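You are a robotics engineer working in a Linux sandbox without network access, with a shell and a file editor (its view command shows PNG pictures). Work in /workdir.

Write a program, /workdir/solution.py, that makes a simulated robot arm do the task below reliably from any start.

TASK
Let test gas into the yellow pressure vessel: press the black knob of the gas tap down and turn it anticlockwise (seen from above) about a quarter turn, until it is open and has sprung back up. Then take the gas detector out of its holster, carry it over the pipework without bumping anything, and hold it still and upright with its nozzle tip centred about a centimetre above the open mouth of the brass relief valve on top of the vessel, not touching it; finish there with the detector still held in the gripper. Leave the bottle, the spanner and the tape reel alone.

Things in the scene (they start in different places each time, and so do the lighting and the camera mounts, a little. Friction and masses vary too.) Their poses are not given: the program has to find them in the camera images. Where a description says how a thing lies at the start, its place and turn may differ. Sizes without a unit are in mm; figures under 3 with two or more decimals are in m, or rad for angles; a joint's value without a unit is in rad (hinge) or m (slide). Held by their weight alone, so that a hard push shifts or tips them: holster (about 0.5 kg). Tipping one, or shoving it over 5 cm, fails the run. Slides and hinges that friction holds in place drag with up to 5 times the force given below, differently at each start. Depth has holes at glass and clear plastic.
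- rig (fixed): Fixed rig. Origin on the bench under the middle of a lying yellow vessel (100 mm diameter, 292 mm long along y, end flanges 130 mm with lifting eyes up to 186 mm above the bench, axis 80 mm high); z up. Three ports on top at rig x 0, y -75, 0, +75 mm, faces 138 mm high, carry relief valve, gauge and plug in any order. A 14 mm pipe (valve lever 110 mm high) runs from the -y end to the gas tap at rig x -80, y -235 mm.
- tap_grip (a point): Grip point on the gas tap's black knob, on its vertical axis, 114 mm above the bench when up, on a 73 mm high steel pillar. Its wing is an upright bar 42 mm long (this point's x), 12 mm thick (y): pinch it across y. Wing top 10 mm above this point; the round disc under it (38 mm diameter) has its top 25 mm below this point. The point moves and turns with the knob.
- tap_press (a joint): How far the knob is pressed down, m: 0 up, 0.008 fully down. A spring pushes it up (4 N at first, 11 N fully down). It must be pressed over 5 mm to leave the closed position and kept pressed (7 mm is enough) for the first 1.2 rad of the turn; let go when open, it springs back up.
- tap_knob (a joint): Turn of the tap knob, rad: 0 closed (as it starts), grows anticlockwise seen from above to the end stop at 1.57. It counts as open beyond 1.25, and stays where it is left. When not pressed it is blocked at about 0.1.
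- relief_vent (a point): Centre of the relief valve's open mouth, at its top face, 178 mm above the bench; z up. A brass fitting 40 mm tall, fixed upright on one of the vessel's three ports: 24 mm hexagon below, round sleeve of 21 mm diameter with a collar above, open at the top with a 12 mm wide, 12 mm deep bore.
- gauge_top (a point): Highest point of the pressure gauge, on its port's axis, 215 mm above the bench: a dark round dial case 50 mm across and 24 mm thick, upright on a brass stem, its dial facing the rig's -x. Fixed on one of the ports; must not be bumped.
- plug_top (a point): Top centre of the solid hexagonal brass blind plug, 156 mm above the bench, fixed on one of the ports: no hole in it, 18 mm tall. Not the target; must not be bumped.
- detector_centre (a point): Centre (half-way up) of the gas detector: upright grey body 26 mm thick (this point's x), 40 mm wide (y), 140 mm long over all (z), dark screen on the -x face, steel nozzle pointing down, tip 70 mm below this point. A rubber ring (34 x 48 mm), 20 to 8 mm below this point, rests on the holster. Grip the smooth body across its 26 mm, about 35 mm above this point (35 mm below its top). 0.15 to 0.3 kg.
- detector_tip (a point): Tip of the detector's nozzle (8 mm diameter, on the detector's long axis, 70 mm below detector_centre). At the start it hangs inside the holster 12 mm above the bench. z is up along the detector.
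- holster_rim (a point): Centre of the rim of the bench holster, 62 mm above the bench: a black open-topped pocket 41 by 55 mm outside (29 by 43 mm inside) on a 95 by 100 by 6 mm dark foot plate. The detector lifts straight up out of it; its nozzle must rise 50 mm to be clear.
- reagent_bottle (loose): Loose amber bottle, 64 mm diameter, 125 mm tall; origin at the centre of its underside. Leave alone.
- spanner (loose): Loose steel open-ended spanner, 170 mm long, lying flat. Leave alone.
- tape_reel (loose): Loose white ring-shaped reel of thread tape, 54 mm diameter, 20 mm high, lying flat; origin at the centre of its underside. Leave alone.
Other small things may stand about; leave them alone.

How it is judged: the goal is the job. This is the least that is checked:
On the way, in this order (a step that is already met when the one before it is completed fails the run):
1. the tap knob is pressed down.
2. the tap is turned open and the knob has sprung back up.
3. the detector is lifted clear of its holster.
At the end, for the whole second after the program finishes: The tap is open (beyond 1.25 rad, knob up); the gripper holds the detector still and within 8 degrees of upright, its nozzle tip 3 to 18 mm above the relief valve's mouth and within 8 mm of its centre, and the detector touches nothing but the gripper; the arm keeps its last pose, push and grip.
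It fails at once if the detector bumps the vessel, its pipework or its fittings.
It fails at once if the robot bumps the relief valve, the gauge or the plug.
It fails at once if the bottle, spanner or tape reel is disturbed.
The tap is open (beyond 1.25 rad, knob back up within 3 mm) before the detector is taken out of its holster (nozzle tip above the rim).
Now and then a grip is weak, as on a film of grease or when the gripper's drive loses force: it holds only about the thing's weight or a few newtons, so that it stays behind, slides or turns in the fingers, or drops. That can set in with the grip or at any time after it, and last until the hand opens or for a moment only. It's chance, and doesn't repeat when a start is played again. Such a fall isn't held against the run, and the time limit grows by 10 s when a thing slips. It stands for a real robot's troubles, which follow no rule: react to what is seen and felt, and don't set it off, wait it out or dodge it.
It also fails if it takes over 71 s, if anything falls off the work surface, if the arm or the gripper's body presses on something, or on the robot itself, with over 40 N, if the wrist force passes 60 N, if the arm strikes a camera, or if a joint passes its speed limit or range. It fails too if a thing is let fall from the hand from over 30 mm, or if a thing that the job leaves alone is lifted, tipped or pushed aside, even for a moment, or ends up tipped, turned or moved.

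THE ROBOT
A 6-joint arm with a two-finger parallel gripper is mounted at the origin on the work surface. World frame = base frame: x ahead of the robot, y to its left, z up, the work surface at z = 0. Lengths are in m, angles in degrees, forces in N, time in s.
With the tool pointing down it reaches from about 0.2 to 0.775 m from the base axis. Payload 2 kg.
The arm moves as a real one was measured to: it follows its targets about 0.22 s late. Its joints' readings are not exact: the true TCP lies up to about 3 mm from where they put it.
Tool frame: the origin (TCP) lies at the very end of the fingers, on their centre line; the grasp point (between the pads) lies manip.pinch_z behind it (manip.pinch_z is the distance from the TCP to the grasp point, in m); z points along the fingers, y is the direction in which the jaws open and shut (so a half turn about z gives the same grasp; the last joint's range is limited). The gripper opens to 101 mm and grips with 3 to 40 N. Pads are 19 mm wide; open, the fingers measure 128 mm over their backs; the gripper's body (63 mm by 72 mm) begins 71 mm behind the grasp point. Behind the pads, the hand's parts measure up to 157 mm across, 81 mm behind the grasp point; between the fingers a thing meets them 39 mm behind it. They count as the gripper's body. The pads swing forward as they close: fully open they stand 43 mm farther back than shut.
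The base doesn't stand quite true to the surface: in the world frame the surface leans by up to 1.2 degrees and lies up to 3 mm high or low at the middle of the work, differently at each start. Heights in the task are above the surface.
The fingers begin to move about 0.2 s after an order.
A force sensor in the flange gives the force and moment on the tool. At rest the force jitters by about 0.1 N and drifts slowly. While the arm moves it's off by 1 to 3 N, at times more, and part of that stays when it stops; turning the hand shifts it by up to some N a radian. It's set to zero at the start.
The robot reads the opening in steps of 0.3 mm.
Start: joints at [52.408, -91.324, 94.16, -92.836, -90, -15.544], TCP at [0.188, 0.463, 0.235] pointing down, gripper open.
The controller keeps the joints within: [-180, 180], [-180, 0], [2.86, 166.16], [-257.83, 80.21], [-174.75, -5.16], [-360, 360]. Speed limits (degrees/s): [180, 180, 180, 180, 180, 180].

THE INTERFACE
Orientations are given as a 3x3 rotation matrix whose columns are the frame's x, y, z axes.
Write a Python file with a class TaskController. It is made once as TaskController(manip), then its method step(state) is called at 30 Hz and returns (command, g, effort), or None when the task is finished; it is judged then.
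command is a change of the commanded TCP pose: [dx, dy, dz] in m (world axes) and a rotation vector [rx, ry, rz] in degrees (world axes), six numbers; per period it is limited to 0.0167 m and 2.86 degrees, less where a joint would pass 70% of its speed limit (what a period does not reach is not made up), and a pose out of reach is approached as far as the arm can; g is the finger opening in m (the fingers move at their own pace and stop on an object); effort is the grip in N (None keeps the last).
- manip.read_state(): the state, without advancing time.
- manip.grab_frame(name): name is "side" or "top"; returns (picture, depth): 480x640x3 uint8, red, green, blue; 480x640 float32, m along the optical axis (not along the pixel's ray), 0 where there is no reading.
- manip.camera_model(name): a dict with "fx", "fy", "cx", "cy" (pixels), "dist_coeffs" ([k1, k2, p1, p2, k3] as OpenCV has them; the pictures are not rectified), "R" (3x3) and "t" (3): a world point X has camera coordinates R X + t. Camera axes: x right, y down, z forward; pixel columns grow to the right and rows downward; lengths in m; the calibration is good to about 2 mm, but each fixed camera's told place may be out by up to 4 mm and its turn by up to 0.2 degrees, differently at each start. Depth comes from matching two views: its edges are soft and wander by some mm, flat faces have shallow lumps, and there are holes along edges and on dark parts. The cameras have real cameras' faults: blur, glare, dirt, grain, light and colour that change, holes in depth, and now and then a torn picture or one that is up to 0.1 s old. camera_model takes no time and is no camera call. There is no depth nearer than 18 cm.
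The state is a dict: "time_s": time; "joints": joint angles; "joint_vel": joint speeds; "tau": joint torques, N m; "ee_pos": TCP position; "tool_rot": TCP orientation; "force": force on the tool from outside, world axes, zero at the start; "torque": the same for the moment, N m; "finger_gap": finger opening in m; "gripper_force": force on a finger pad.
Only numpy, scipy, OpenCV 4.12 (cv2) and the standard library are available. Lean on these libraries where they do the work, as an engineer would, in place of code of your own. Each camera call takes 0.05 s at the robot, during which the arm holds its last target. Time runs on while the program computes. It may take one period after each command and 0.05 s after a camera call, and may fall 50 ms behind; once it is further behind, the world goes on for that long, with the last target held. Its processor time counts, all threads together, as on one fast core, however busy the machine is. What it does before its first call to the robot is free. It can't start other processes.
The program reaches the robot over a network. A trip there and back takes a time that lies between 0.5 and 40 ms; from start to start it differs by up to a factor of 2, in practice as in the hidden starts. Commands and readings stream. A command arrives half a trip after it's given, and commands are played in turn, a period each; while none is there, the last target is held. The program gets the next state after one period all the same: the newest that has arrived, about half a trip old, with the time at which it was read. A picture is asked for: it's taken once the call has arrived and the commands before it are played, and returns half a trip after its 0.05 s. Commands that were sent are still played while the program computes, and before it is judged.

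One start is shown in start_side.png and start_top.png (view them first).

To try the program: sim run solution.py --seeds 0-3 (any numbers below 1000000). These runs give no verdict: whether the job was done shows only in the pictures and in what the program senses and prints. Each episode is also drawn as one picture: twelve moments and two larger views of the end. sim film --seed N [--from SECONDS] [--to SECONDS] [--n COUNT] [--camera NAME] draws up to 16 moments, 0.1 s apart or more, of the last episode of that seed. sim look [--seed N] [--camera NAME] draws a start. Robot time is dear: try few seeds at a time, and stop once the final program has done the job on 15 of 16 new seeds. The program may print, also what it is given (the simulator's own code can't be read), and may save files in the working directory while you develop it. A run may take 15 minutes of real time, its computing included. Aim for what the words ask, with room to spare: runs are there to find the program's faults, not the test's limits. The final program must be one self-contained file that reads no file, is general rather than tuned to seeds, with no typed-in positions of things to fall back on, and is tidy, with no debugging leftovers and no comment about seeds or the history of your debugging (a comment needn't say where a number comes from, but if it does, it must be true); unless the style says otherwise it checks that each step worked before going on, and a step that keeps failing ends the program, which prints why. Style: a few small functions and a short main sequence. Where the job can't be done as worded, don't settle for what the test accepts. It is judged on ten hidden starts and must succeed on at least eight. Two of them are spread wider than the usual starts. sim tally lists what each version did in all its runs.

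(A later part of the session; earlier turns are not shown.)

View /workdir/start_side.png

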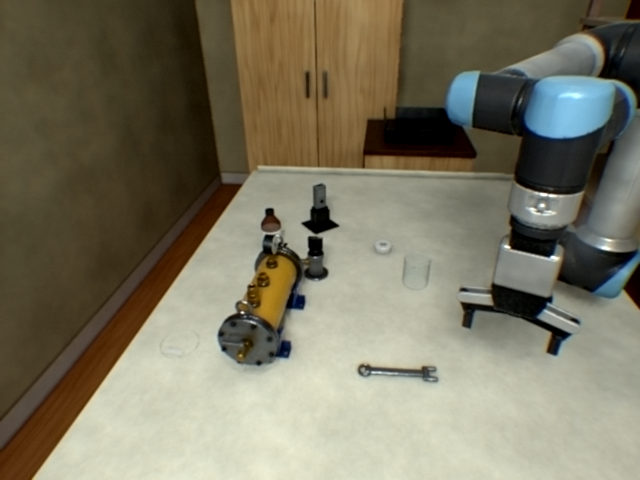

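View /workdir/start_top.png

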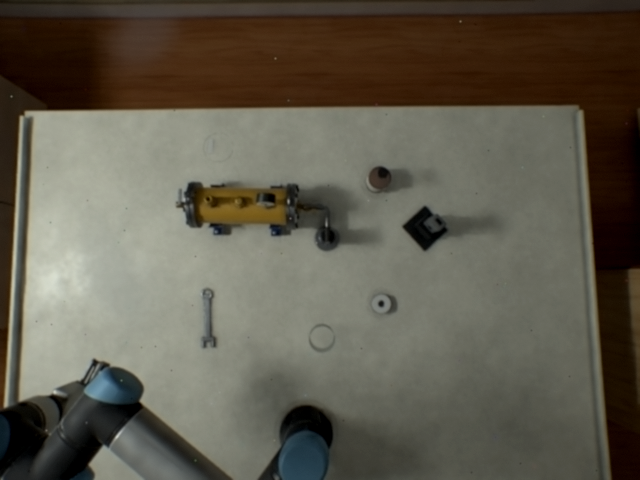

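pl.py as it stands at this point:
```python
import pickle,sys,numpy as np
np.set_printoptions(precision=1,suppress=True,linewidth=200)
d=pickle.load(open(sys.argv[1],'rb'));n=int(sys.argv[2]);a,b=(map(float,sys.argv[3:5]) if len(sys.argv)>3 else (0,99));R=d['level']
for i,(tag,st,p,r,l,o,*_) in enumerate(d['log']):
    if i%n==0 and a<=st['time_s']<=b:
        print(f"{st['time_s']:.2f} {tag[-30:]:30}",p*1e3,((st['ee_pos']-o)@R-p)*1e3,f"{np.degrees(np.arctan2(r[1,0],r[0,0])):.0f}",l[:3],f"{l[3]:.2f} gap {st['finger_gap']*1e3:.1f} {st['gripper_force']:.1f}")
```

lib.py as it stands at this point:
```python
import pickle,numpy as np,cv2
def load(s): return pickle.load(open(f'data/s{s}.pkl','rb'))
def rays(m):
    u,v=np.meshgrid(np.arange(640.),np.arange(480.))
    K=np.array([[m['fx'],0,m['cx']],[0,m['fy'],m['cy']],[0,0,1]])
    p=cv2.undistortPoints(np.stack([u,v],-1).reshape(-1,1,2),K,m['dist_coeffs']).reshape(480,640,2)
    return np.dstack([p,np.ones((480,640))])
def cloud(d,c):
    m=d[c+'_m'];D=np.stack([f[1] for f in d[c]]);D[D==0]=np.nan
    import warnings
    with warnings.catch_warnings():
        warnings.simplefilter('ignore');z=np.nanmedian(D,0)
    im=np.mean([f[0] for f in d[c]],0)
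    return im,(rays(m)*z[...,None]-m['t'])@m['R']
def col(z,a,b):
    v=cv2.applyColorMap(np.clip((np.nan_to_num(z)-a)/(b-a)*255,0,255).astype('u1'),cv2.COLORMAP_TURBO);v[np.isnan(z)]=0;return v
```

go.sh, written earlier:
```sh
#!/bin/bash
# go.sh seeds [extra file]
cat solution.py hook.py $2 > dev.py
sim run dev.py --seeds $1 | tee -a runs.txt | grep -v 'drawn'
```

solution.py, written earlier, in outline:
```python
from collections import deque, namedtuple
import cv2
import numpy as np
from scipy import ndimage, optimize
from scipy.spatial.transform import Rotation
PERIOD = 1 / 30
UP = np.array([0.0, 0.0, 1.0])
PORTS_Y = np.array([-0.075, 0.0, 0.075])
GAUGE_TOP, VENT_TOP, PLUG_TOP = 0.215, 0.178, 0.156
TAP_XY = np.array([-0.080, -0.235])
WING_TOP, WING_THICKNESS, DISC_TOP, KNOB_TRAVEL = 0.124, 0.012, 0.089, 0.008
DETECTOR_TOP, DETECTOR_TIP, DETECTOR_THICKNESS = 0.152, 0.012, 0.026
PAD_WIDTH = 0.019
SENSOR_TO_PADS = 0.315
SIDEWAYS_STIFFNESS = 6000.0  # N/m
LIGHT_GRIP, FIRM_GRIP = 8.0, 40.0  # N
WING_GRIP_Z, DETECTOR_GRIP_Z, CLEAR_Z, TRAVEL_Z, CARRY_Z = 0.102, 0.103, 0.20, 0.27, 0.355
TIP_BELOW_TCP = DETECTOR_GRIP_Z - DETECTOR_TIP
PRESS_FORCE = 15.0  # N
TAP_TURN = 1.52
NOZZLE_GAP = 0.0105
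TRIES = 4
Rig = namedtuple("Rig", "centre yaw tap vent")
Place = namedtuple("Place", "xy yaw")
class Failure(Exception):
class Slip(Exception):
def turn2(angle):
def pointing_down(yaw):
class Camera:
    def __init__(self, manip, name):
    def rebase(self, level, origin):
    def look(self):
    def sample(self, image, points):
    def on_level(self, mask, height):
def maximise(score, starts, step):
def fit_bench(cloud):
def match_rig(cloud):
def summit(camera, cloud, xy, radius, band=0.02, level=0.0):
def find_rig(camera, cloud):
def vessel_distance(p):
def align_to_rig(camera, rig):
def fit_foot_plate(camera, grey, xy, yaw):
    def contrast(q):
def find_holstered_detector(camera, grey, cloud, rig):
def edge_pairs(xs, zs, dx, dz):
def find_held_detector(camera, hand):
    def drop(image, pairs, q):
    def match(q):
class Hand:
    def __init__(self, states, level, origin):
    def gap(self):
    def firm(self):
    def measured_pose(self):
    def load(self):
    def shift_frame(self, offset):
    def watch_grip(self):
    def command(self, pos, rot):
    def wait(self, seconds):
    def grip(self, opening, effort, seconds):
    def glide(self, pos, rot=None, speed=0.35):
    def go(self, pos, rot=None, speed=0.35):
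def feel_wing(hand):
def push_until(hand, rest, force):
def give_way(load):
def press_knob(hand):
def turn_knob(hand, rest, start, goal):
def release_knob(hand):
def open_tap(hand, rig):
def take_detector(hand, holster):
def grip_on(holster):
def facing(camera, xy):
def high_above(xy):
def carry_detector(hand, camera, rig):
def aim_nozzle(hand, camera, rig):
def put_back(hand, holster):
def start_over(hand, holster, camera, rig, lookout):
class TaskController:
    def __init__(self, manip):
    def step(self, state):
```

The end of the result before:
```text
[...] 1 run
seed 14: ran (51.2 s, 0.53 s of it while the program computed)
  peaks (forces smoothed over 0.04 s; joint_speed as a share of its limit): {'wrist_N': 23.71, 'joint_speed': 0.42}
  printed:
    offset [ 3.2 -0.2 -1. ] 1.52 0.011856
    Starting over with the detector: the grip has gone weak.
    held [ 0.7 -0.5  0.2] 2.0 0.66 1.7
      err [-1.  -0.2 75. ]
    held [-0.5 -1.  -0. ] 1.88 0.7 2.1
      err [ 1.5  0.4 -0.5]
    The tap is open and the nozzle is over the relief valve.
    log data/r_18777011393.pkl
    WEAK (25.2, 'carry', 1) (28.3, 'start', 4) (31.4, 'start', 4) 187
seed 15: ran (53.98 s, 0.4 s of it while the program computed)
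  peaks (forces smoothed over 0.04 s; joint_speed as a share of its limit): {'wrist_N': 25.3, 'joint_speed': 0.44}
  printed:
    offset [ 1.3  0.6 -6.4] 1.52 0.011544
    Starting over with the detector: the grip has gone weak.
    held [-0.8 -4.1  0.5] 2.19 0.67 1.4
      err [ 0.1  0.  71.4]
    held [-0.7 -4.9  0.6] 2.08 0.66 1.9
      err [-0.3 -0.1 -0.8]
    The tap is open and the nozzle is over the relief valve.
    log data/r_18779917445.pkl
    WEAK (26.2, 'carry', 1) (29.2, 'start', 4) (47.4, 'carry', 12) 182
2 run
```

```bash
cd /workdir; python3 pl.py data/r_18779917445.pkl 4 29.5 34; python3 pl.py data/r_18779917445.pkl 1 46.9 47.7;  mk(){ (echo "MODE='$1';LEN=$2"; cat inj.py) > i_$1.py; }; mk drop 40; ./go.sh 16-17 i_slideweak.py; ./go.sh 18-20 i_drop.py; ls -t pics | head -5
```

```text
29.56 start_over/put_back            [ 466.1 -440.5  165. ] [ 2.3 -3.5 10.8] 126 [ 0.1 -0.1 -1.2] 0.02 gap 25.9 4.5
29.69 start_over/put_back            [ 463.1 -443.8  161.7] [5.3 1.7 7.9] 126 [ 0.2  0.  -1. ] 0.03 gap 25.9 4.5
29.82 start_over/put_back            [ 465.1 -447.9  158.3] [0.8 6.  7.1] 126 [ 0.1  0.1 -1.1] 0.02 gap 25.9 4.5
29.96 start_over/put_back            [ 469.6 -447.5  155. ] [-5.1  3.1  6.9] 126 [-0.1 -0.  -0.9] 0.02 gap 25.9 4.5
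30.09 start_over/put_back            [ 470.8 -443.1  151.7] [-4.6 -3.5  6.8] 126 [ 0.  -0.2 -1. ] 0.02 gap 25.9 4.5
30.23 start_over/put_back            [ 467.2 -440.4  148.3] [ 1.6 -5.5  6.7] 126 [ 0.2 -0.2 -0.9] 0.02 gap 25.9 4.5
30.36 start_over/put_back            [ 463.4 -442.7  145. ] [ 5.7 -0.3  6.6] 126 [ 0.2 -0.  -0.7] 0.03 gap 25.9 4.5
30.49 start_over/put_back            [ 464.2 -447.2  141.7] [2.5 5.3 6.7] 126 [ 0.1  0.1 -1.2] 0.02 gap 25.9 4.5
30.62 start_over/put_back            [ 468.6 -448.1  138.3] [-4.   4.3  6.8] 126 [-0.  0. -1.] 0.02 gap 25.9 4.5
30.76 start_over/put_back            [ 471.  -444.3  135. ] [-5.4 -2.1  6.8] 126 [-0.  -0.1 -0.8] 0.02 gap 25.9 4.5
30.89 start_over/put_back            [ 468.3 -440.6  131.7] [-0.  -5.8  6.7] 126 [ 0.2 -0.2 -0.9] 0.03 gap 25.9 4.5
31.02 start_over/put_back            [ 464.  -441.8  128.3] [ 5.4 -2.   6.6] 126 [ 0.3 -0.1 -0.8] 0.03 gap 25.9 4.5
31.16 start_over/put_back            [ 463.5 -446.3  125. ] [3.8 4.4 6.7] 126 [ 0.2  0.1 -0.8] 0.02 gap 25.9 4.5
31.29 start_over/put_back            [ 467.5 -448.4  121.7] [-2.6  5.2  6.8] 126 [-0.   0.  -0.9] 0.02 gap 25.9 4.5
31.43 start_over/put_back            [ 470.9 -445.4  118.3] [-5.8 -0.5  6.8] 126 [-0.1 -0.1 -0.7] 0.02 gap 25.9 4.5
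31.56 start_over/put_back            [ 469.3 -441.1  115. ] [-1.7 -5.6  6.7] 126 [ 0.1 -0.2 -0.7] 0.03 gap 25.9 4.5
31.69 start_over/put_back/glide      [ 467.1 -441.1  113.3] [ 2.2 -3.6  5.4] 126 [-1.8 -0.1  4.6] 0.02 gap 25.9 4.0
31.82 start_over/put_back/glide      [ 467.  -444.2  113.3] [1.3 1.9 2.5] 126 [-1.9  0.5  4.7] 0.01 gap 25.9 2.2
31.96 start_over/put_back/wait       [ 467.  -444.4  113.3] [0.6 1.9 1.1] 126 [-0.9  1.7  4.7] 0.03 gap 25.9 2.3
32.09 start_over/put_back/wait       [ 467.  -444.4  113.3] [0.4 0.9 0.6] 126 [-0.2  2.3  5.5] 0.05 gap 25.9 2.8
32.23 start_over/grip/wait           [ 467.  -444.4  113.3] [0.3 0.4 0.5] 126 [-0.2  2.5  5.8] 0.04 gap 25.9 2.9
32.36 start_over/grip/wait           [ 467.  -444.4  113.3] [0.2 0.1 0.5] 126 [0.  2.2 5.8] 0.04 gap 25.9 7.5
32.49 start_over/grip/wait           [ 467.  -444.4  113.3] [0.  0.1 0.1] 126 [ 0.1 -0.1  0.5] 0.02 gap 34.0 0.0
32.62 start_over/grip/wait           [ 467.  -444.4  113.3] [0. 0. 0.] 126 [ 0.1 -0.1  0.7] 0.01 gap 49.6 0.0
32.76 start_over/glide               [ 467.  -444.4  119.3] [-0.   0.  -5.9] 126 [ 0.1 -0.1  0.5] 0.01 gap 49.9 0.0
32.89 start_over/glide               [ 467.  -444.4  144. ] [ -0.1   0.1 -29.5] 126 [ 0.1 -0.1 -0. ] 0.01 gap 49.9 0.0
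33.02 start_over/glide               [ 467.  -444.4  181.4] [ -0.1   0.1 -57.1] 126 [ 0.1 -0.1 -0.5] 0.02 gap 49.9 0.0
33.16 start_over/glide               [ 467.  -444.4  221.6] [  0.1  -0.3 -73.7] 126 [ 0.1 -0.1 -0.2] 0.02 gap 49.9 0.0
33.29 start_over/glide               [ 467.  -444.4  253.8] [  0.6  -0.8 -72. ] 126 [ 0.1 -0.1  0.3] 0.02 gap 49.9 0.0
33.42 start_over/glide               [ 467.  -444.4  269.3] [  0.8  -1.2 -51.3] 126 [ 0.2 -0.1  1.1] 0.02 gap 49.9 0.0
33.56 start_over/glide               [ 466.4 -442.4  270. ] [  1.3  -3.  -23.1] 126 [ 0.2 -0.1  1. ] 0.03 gap 49.9 0.0
33.69 start_over/glide               [ 463.7 -433.4  270. ] [  3.6 -11.1  -7.9] 126 [ 0.2 -0.1  1. ] 0.03 gap 49.9 0.0
33.83 start_over/glide               [ 458.8 -417.4  270. ] [  7.1 -23.2  -2.7] 126 [ 0.2 -0.2  0. ] 0.03 gap 49.9 0.0
33.96 start_over/glide               [ 451.8 -394.7  270. ] [ 11.2 -36.6  -0.9] 126 [ 0.2 -0.2  0.1] 0.03 gap 49.9 0.0
46.92 carry_detector/go/glide        [ 472.1 -389.4  355. ] [ -5.3 -35.   -0.7] 130 [ 0.1 -0.2 -1.1] 0.03 gap 25.3 35.5
46.95 carry_detector/go/glide        [ 473.1 -383.3  355. ] [ -5.7 -37.7  -0.5] 131 [ 0.1 -0.3 -1.1] 0.03 gap 25.3 35.5
46.98 carry_detector/go/glide        [ 474. -377.  355.] [ -6.1 -40.3  -0.5] 131 [ 0.1 -0.2 -0.9] 0.03 gap 25.3 35.5
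47.02 carry_detector/go/glide        [ 475.  -370.4  355. ] [ -6.4 -43.   -0.4] 132 [ 0.1 -0.2 -0.9] 0.03 gap 25.3 35.5
47.05 carry_detector/go/glide        [ 476.1 -363.4  355. ] [ -6.8 -45.6  -0.3] 133 [ 0.1 -0.2 -0.8] 0.03 gap 25.3 35.5
47.08 carry_detector/go/glide        [ 477.2 -356.2  355. ] [ -7.2 -48.1  -0.2] 133 [ 0.1 -0.3 -0.9] 0.03 gap 25.3 35.5
47.12 carry_detector/go/glide        [ 478.4 -348.8  355. ] [ -7.5 -50.6  -0.2] 134 [ 0.1 -0.3 -1. ] 0.03 gap 25.3 35.5
47.15 carry_detector/go/glide        [ 479.5 -341.   355. ] [ -7.9 -53.1  -0.2] 135 [ 0.1 -0.3 -1.3] 0.03 gap 25.3 35.5
47.18 carry_detector/go/glide        [ 480.8 -333.   355. ] [ -8.2 -55.5  -0.1] 136 [ 0.1 -0.2 -1.5] 0.03 gap 25.3 35.5
47.22 carry_detector/go/glide        [ 482.  -324.7  355. ] [ -8.5 -57.9  -0.1] 136 [ 0.1 -0.2 -1.8] 0.03 gap 25.3 35.5
47.25 carry_detector/go/glide        [ 483.3 -316.2  355. ] [ -8.8 -60.2  -0.1] 137 [ 0.1 -0.2 -2.1] 0.03 gap 25.3 35.5
47.28 carry_detector/go/glide        [ 484.7 -307.4  355. ] [ -9.1 -62.5  -0.1] 138 [ 0.1 -0.2 -1.9] 0.03 gap 25.3 35.5
47.32 carry_detector/go/glide        [ 486.1 -298.4  355. ] [ -9.4 -64.6  -0. ] 139 [ 0.1 -0.2 -1.1] 0.03 gap 25.3 35.5
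47.35 carry_detector/go/glide        [ 487.5 -289.2  355. ] [ -9.7 -66.8  -0. ] 140 [-0.  -0.3 -0.6] 0.04 gap 25.3 35.7
47.38 carry_detector/go/glide        [ 488.9 -279.8  355. ] [ -9.9 -68.8   0. ] 141 [-0.  -0.3 -0.3] 0.03 gap 25.6 16.2
47.42 carry_detector/go/glide        [ 490.4 -270.1  355. ] [-10.2 -70.8   0.1] 142 [-0.  -0.3 -0.4] 0.03 gap 25.6 12.3
47.45 carry_detector/go/glide        [ 491.9 -260.3  355. ] [-10.4 -72.7   0. ] 143 [ 0.1 -0.2 -0.4] 0.03 gap 25.0 46.1
47.48 carry_detector/go/glide        [ 493.4 -250.3  355. ] [-10.6 -74.6   0. ] 144 [ 0.2 -0.2 -0.8] 0.03 gap 25.0 46.1
47.52 carry_detector/go/glide        [ 495.  -240.1  355. ] [-10.9 -76.4   0.1] 145 [ 0.1 -0.2 -1.1] 0.03 gap 25.0 46.1
47.55 carry_detector/go/glide        [ 496.6 -229.7  355. ] [-11.1 -78.    0.1] 146 [ 0.1 -0.2 -1.2] 0.03 gap 25.0 46.1
47.58 carry_detector/go/glide        [ 498.2 -219.2  355. ] [-11.3 -79.7   0.1] 147 [ 0.1 -0.2 -1.4] 0.03 gap 25.0 46.1
47.62 carry_detector/go/glide        [ 499.8 -208.6  355. ] [-11.4 -81.2   0.1] 148 [ 0.1 -0.2 -1.6] 0.03 gap 25.0 46.1
47.65 carry_detector/go/glide        [ 501.4 -197.8  355. ] [-11.6 -82.7   0.1] 149 [ 0.1 -0.2 -2. ] 0.03 gap 25.0 46.1
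47.68 carry_detector/go/glide        [ 503.1 -186.9  355. ] [-11.7 -84.    0.1] 150 [ 0.1 -0.2 -2. ] 0.03 gap 25.0 46.1
seed 16: ran (52.47 s, 0.63 s of it while the program computed)
  peaks (forces smoothed over 0.04 s; joint_speed as a share of its limit): {'wrist_N': 21.6, 'joint_speed': 0.55}
  printed:
    offset [3.9 5.4 0.2] 1.52 0.011544
    Starting over with the detector: the grip has gone weak.
    held [ 1.5 -3.  -0.2] 2.23 0.65 0.3
      err [-1.1 -0.3 72.5]
    held [ 0.5 -3.   0.4] 2.07 0.62 0.4
      err [-0. -0.  0.]
    The tap is open and the nozzle is over the relief valve.
    log data/r_18963275789.pkl
    WEAK (26.5, 'carry', 0) (29.7, 'start', 4) (32.8, 'start', 3) 188
seed 17: ran (52.43 s, 0.65 s of it while the program computed)
  peaks (forces smoothed over 0.04 s; joint_speed as a share of its limit): {'wrist_N': 23.53, 'joint_speed': 0.45}
  printed:
    offset [ 5.8 -1.6 -2.4] 1.52 0.011856
    Starting over with the detector: the grip has gone weak.
    held [-0.6 -0.2 -0.3] 2.05 0.66 -1.1
      err [ 1.1  0.3 75.3]
    held [-1.4 -0.5  2. ] 2.21 0.69 1.9
      err [-2.8 -0.8 -0.2]
    The tap is open and the nozzle is over the relief valve.
    log data/r_18955366373.pkl
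    WEAK (25.8, 'carry', 1) (28.9, 'start', 4) (31.8, 'start', 4) 180
2 run
seed 18: ran (30.81 s, 0.43 s of it while the program computed)
  peaks (forces smoothed over 0.04 s; joint_speed as a share of its limit): {'wrist_N': 24.3, 'joint_speed': 0.43}
  printed:
    offset [-0.2  0.6  2.4] 1.52 0.011544
    Starting over with the detector: the detector is not between the fingers.
    Stopped: no detector stands in the holster.
    log data/r_19073208250.pkl
    WEAK (25.1, 'carry', 10) (25.2, 'carry', 0) (25.4, 'carry', 0) 11
seed 19: ran (29.27 s, 0.23 s of it while the program computed)
  peaks (forces smoothed over 0.04 s; joint_speed as a share of its limit): {'wrist_N': 24.3, 'joint_speed': 0.35}
  printed:
    offset [-2.7 -0.1  2. ] 1.52 0.011544
    Starting over with the detector: the detector is not between the fingers.
    Stopped: no detector stands in the holster.
    log data/r_19072551417.pkl
    WEAK (23.7, 'carry', 10) (23.9, 'carry', 0) (24.1, 'carry', 0) 11
seed 20: ran (34.06 s, 0.29 s of it while the program computed)
  peaks (forces smoothed over 0.04 s; joint_speed as a share of its limit): {'wrist_N': 25.06, 'joint_speed': 0.39}
  printed:
    offset [ 1.4  5.6 -4.5] 1.52 0.011544
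    Starting over with the detector: the grip has gone weak.
    Starting over with the detector: the detector is not between the fingers.
    Stopped: no detector stands in the holster.
    log data/r_19082508197.pkl
    WEAK (23.9, 'start', 26) (24.3, 'start', 26) (29.2, 'carry', 0) 24
3 run
film_39_20.png
film_39_19.png
film_39_18.png
film_36_17.png
film_36_16.png
```

```bash
cd /workdir; cat > v6.py <<'E'
import pickle,sys,re
from solution import *
from lib import col
def last_top(fn):
    d=pickle.load(open(fn,'rb'))
    class M:
        def camera_model(s,n): return d['models'][n]
        def grab_frame(s,n): return s.fr.pop()
    m=M();cam=Camera(m,'top');fr=[f[2] for f in d['frames'] if f[1]=='top']
    m.fr=fr[:3];R,o=fit_bench(cam.look()[1]);cam.rebase(R,o)
    m.fr=fr[3:6];before=cam.look();m.fr=fr[-3:];return d,cam,before,cam.look(),fr[-1][0]
if __name__=='__main__':
  rows=[]
  for fn in sys.argv[1:]:
    d,cam,b,a,im=last_top(fn);sl=(slice(140,340),slice(260,540))
    rows.append(cv2.resize(np.hstack([im[sl][...,::-1],col(a[1][sl][...,2],-.01,.17 if 0 else .08)]),None,fx=3,fy=3,interpolation=cv2.INTER_CUBIC))
  cv2.imwrite('t.png',np.vstack(rows))
E
python3 v6.py data/r_19073208250.pkl data/r_19072551417.pkl data/r_19082508197.pkl; python3 pl.py data/r_19082508197.pkl 3 23.4 27
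```

View /workdir/t.png

```text
23.46 take_detector/grip/wait        [ 373.  -312.3  103. ] [ 0. -0.  0.] 71 [-0.5  0.8  4.1] 0.03 gap 25.6 23.9
23.56 take_detector/grip/wait        [ 373.  -312.3  103. ] [ 0.1 -0.1  0.2] 71 [-0.7  1.   3.7] 0.02 gap 25.3 35.4
23.66 take_detector/grip/wait        [ 373.  -312.3  103. ] [ 0.1 -0.1  0.2] 71 [-0.6  0.8  3.5] 0.02 gap 25.3 35.4
23.76 start_over/put_back/glide      [ 373.  -312.3  103.2] [ 0.1 -0.1 -0.1] 71 [-0.1  0.3  2. ] 0.04 gap 25.6 26.5
23.86 start_over/put_back/glide      [ 373.  -312.3  103.2] [ 0.1 -0.1 -0.1] 71 [-0.   0.1  1.6] 0.04 gap 25.6 26.1
23.96 start_over/put_back/glide      [ 373.  -312.3  103.2] [ 0.1 -0.1 -0. ] 71 [ 0.4 -0.3 -0. ] 0.02 gap 25.6 25.9
24.06 start_over/put_back/wait       [ 373.  -312.3  103.2] [ 0. -0. -0.] 71 [ 0.4 -0.4 -0.8] 0.01 gap 25.6 25.8
24.16 start_over/put_back/wait       [ 373.  -312.3  103.2] [ 0. -0. -0.] 71 [ 0.4 -0.3 -0.9] -0.00 gap 25.6 25.8
24.26 start_over/put_back/wait       [ 373.  -312.3  103.2] [-0.   0.  -0.1] 71 [ 0.3 -0.3 -1.1] -0.00 gap 25.6 25.8
24.36 start_over/grip/wait           [ 373.  -312.3  103.2] [-0.  0. -0.] 71 [ 0.1 -0.  -0.7] -0.00 gap 25.9 7.8
24.46 start_over/grip/wait           [ 373.  -312.3  103.2] [-0.  0. -0.] 71 [ 0.1  0.  -0.5] -0.00 gap 25.9 7.7
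24.56 start_over/grip/wait           [ 373.  -312.3  103.2] [-0. -0. -0.] 71 [-0.   0.1 -0.2] -0.00 gap 30.0 0.0
24.66 start_over/grip/wait           [ 373.  -312.3  103.2] [ 0. -0.  0.] 71 [-0.   0.1  0.3] 0.00 gap 42.4 0.0
24.76 start_over/grip/wait           [ 373.  -312.3  103.2] [ 0. -0.  0.] 71 [-0.   0.1  0.2] -0.00 gap 49.9 0.0
24.86 take_detector/go/glide         [ 373.  -312.3  103.2] [ 0.  -0.   0.1] 71 [-0.   0.1  0. ] -0.00 gap 49.9 0.0
24.96 take_detector/go/glide         [ 373.  -312.3  103. ] [ 0.  -0.   0.2] 71 [-0.   0.1 -0. ] -0.00 gap 49.9 0.0
25.06 take_detector/go/wait          [ 373.  -312.3  103. ] [ 0.  -0.   0.2] 71 [-0.   0.1  0. ] -0.00 gap 49.9 0.0
25.16 take_detector/go/wait          [ 373.  -312.3  103. ] [ 0.  -0.   0.1] 71 [-0.   0.1  0. ] -0.01 gap 49.9 0.0
25.26 take_detector/go/wait          [ 373.  -312.3  103. ] [0.  0.  0.1] 71 [-0.   0.1  0. ] 0.00 gap 49.9 0.0
25.36 take_detector/go/wait          [ 373.  -312.3  103. ] [ 0. -0.  0.] 71 [-0.   0.1  0. ] -0.00 gap 49.9 0.0
25.46 take_detector/go/wait          [ 373.  -312.3  103. ] [ 0. -0.  0.] 71 [-0.   0.1 -0.1] 0.00 gap 49.9 0.0
25.56 take_detector/go/wait          [ 373.  -312.3  103. ] [ 0. -0.  0.] 71 [-0.   0.1 -0. ] 0.00 gap 49.9 0.0
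25.66 take_detector/grip/wait        [ 373.  -312.3  103. ] [-0.  0.  0.] 71 [-0.   0.1 -0.1] 0.00 gap 49.9 0.0
25.76 take_detector/grip/wait        [ 373.  -312.3  103. ] [ 0. -0.  0.] 71 [-0.   0.1  0. ] 0.00 gap 49.9 0.0
25.86 take_detector/grip/wait        [ 373.  -312.3  103. ] [0. 0. 0.] 71 [-0.   0.1  0.1] 0.00 gap 49.6 0.0
25.96 take_detector/grip/wait        [ 373.  -312.3  103. ] [-0.  0.  0.] 71 [-0.   0.1 -0.2] -0.00 gap 37.4 0.0
26.06 take_detector/grip/wait        [ 373.  -312.3  103. ] [-0. -0.  0.] 71 [-0.8  0.9  3.9] -0.00 gap 25.6 24.0
26.16 take_detector/grip/wait        [ 373.  -312.3  103. ] [ 0.  -0.1  0.2] 71 [-1.1  1.2  3.5] -0.00 gap 25.3 35.4
26.26 take_detector/grip/wait        [ 373.  -312.3  103. ] [ 0.  -0.1  0.2] 71 [-1.   1.1  3.5] -0.00 gap 25.3 35.4
26.36 take_detector/glide            [ 373.  -312.3  104. ] [ 0.  -0.1 -0.8] 71 [-1.   1.1  3.6] 0.00 gap 25.3 35.4
26.46 take_detector/glide            [ 373.  -312.3  109.1] [ 0.  -0.1 -5.9] 71 [-0.9  0.9  2.9] 0.00 gap 25.3 35.2
26.56 take_detector/glide            [ 373.  -312.3  118.1] [ -0.1   0.1 -14.2] 71 [ 0.   0.  -1.9] 0.00 gap 25.3 35.5
26.66 take_detector/glide            [ 373.  -312.3  130.1] [ -0.1   0.2 -23.1] 71 [-0.   0.1 -2.2] 0.00 gap 25.3 35.5
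26.76 take_detector/glide            [ 373.  -312.3  144.2] [ -0.1   0.1 -30.6] 71 [-0.   0.1 -2.3] 0.01 gap 25.3 35.5
26.86 take_detector/glide            [ 373.  -312.3  158.8] [ -0.    0.  -35.8] 71 [-0.1  0.1 -2.6] 0.00 gap 25.3 35.5
26.96 take_detector/glide            [ 373.  -312.3  172.9] [  0.1  -0.1 -37.8] 71 [-0.1  0.1 -2. ] -0.00 gap 25.3 35.5
```

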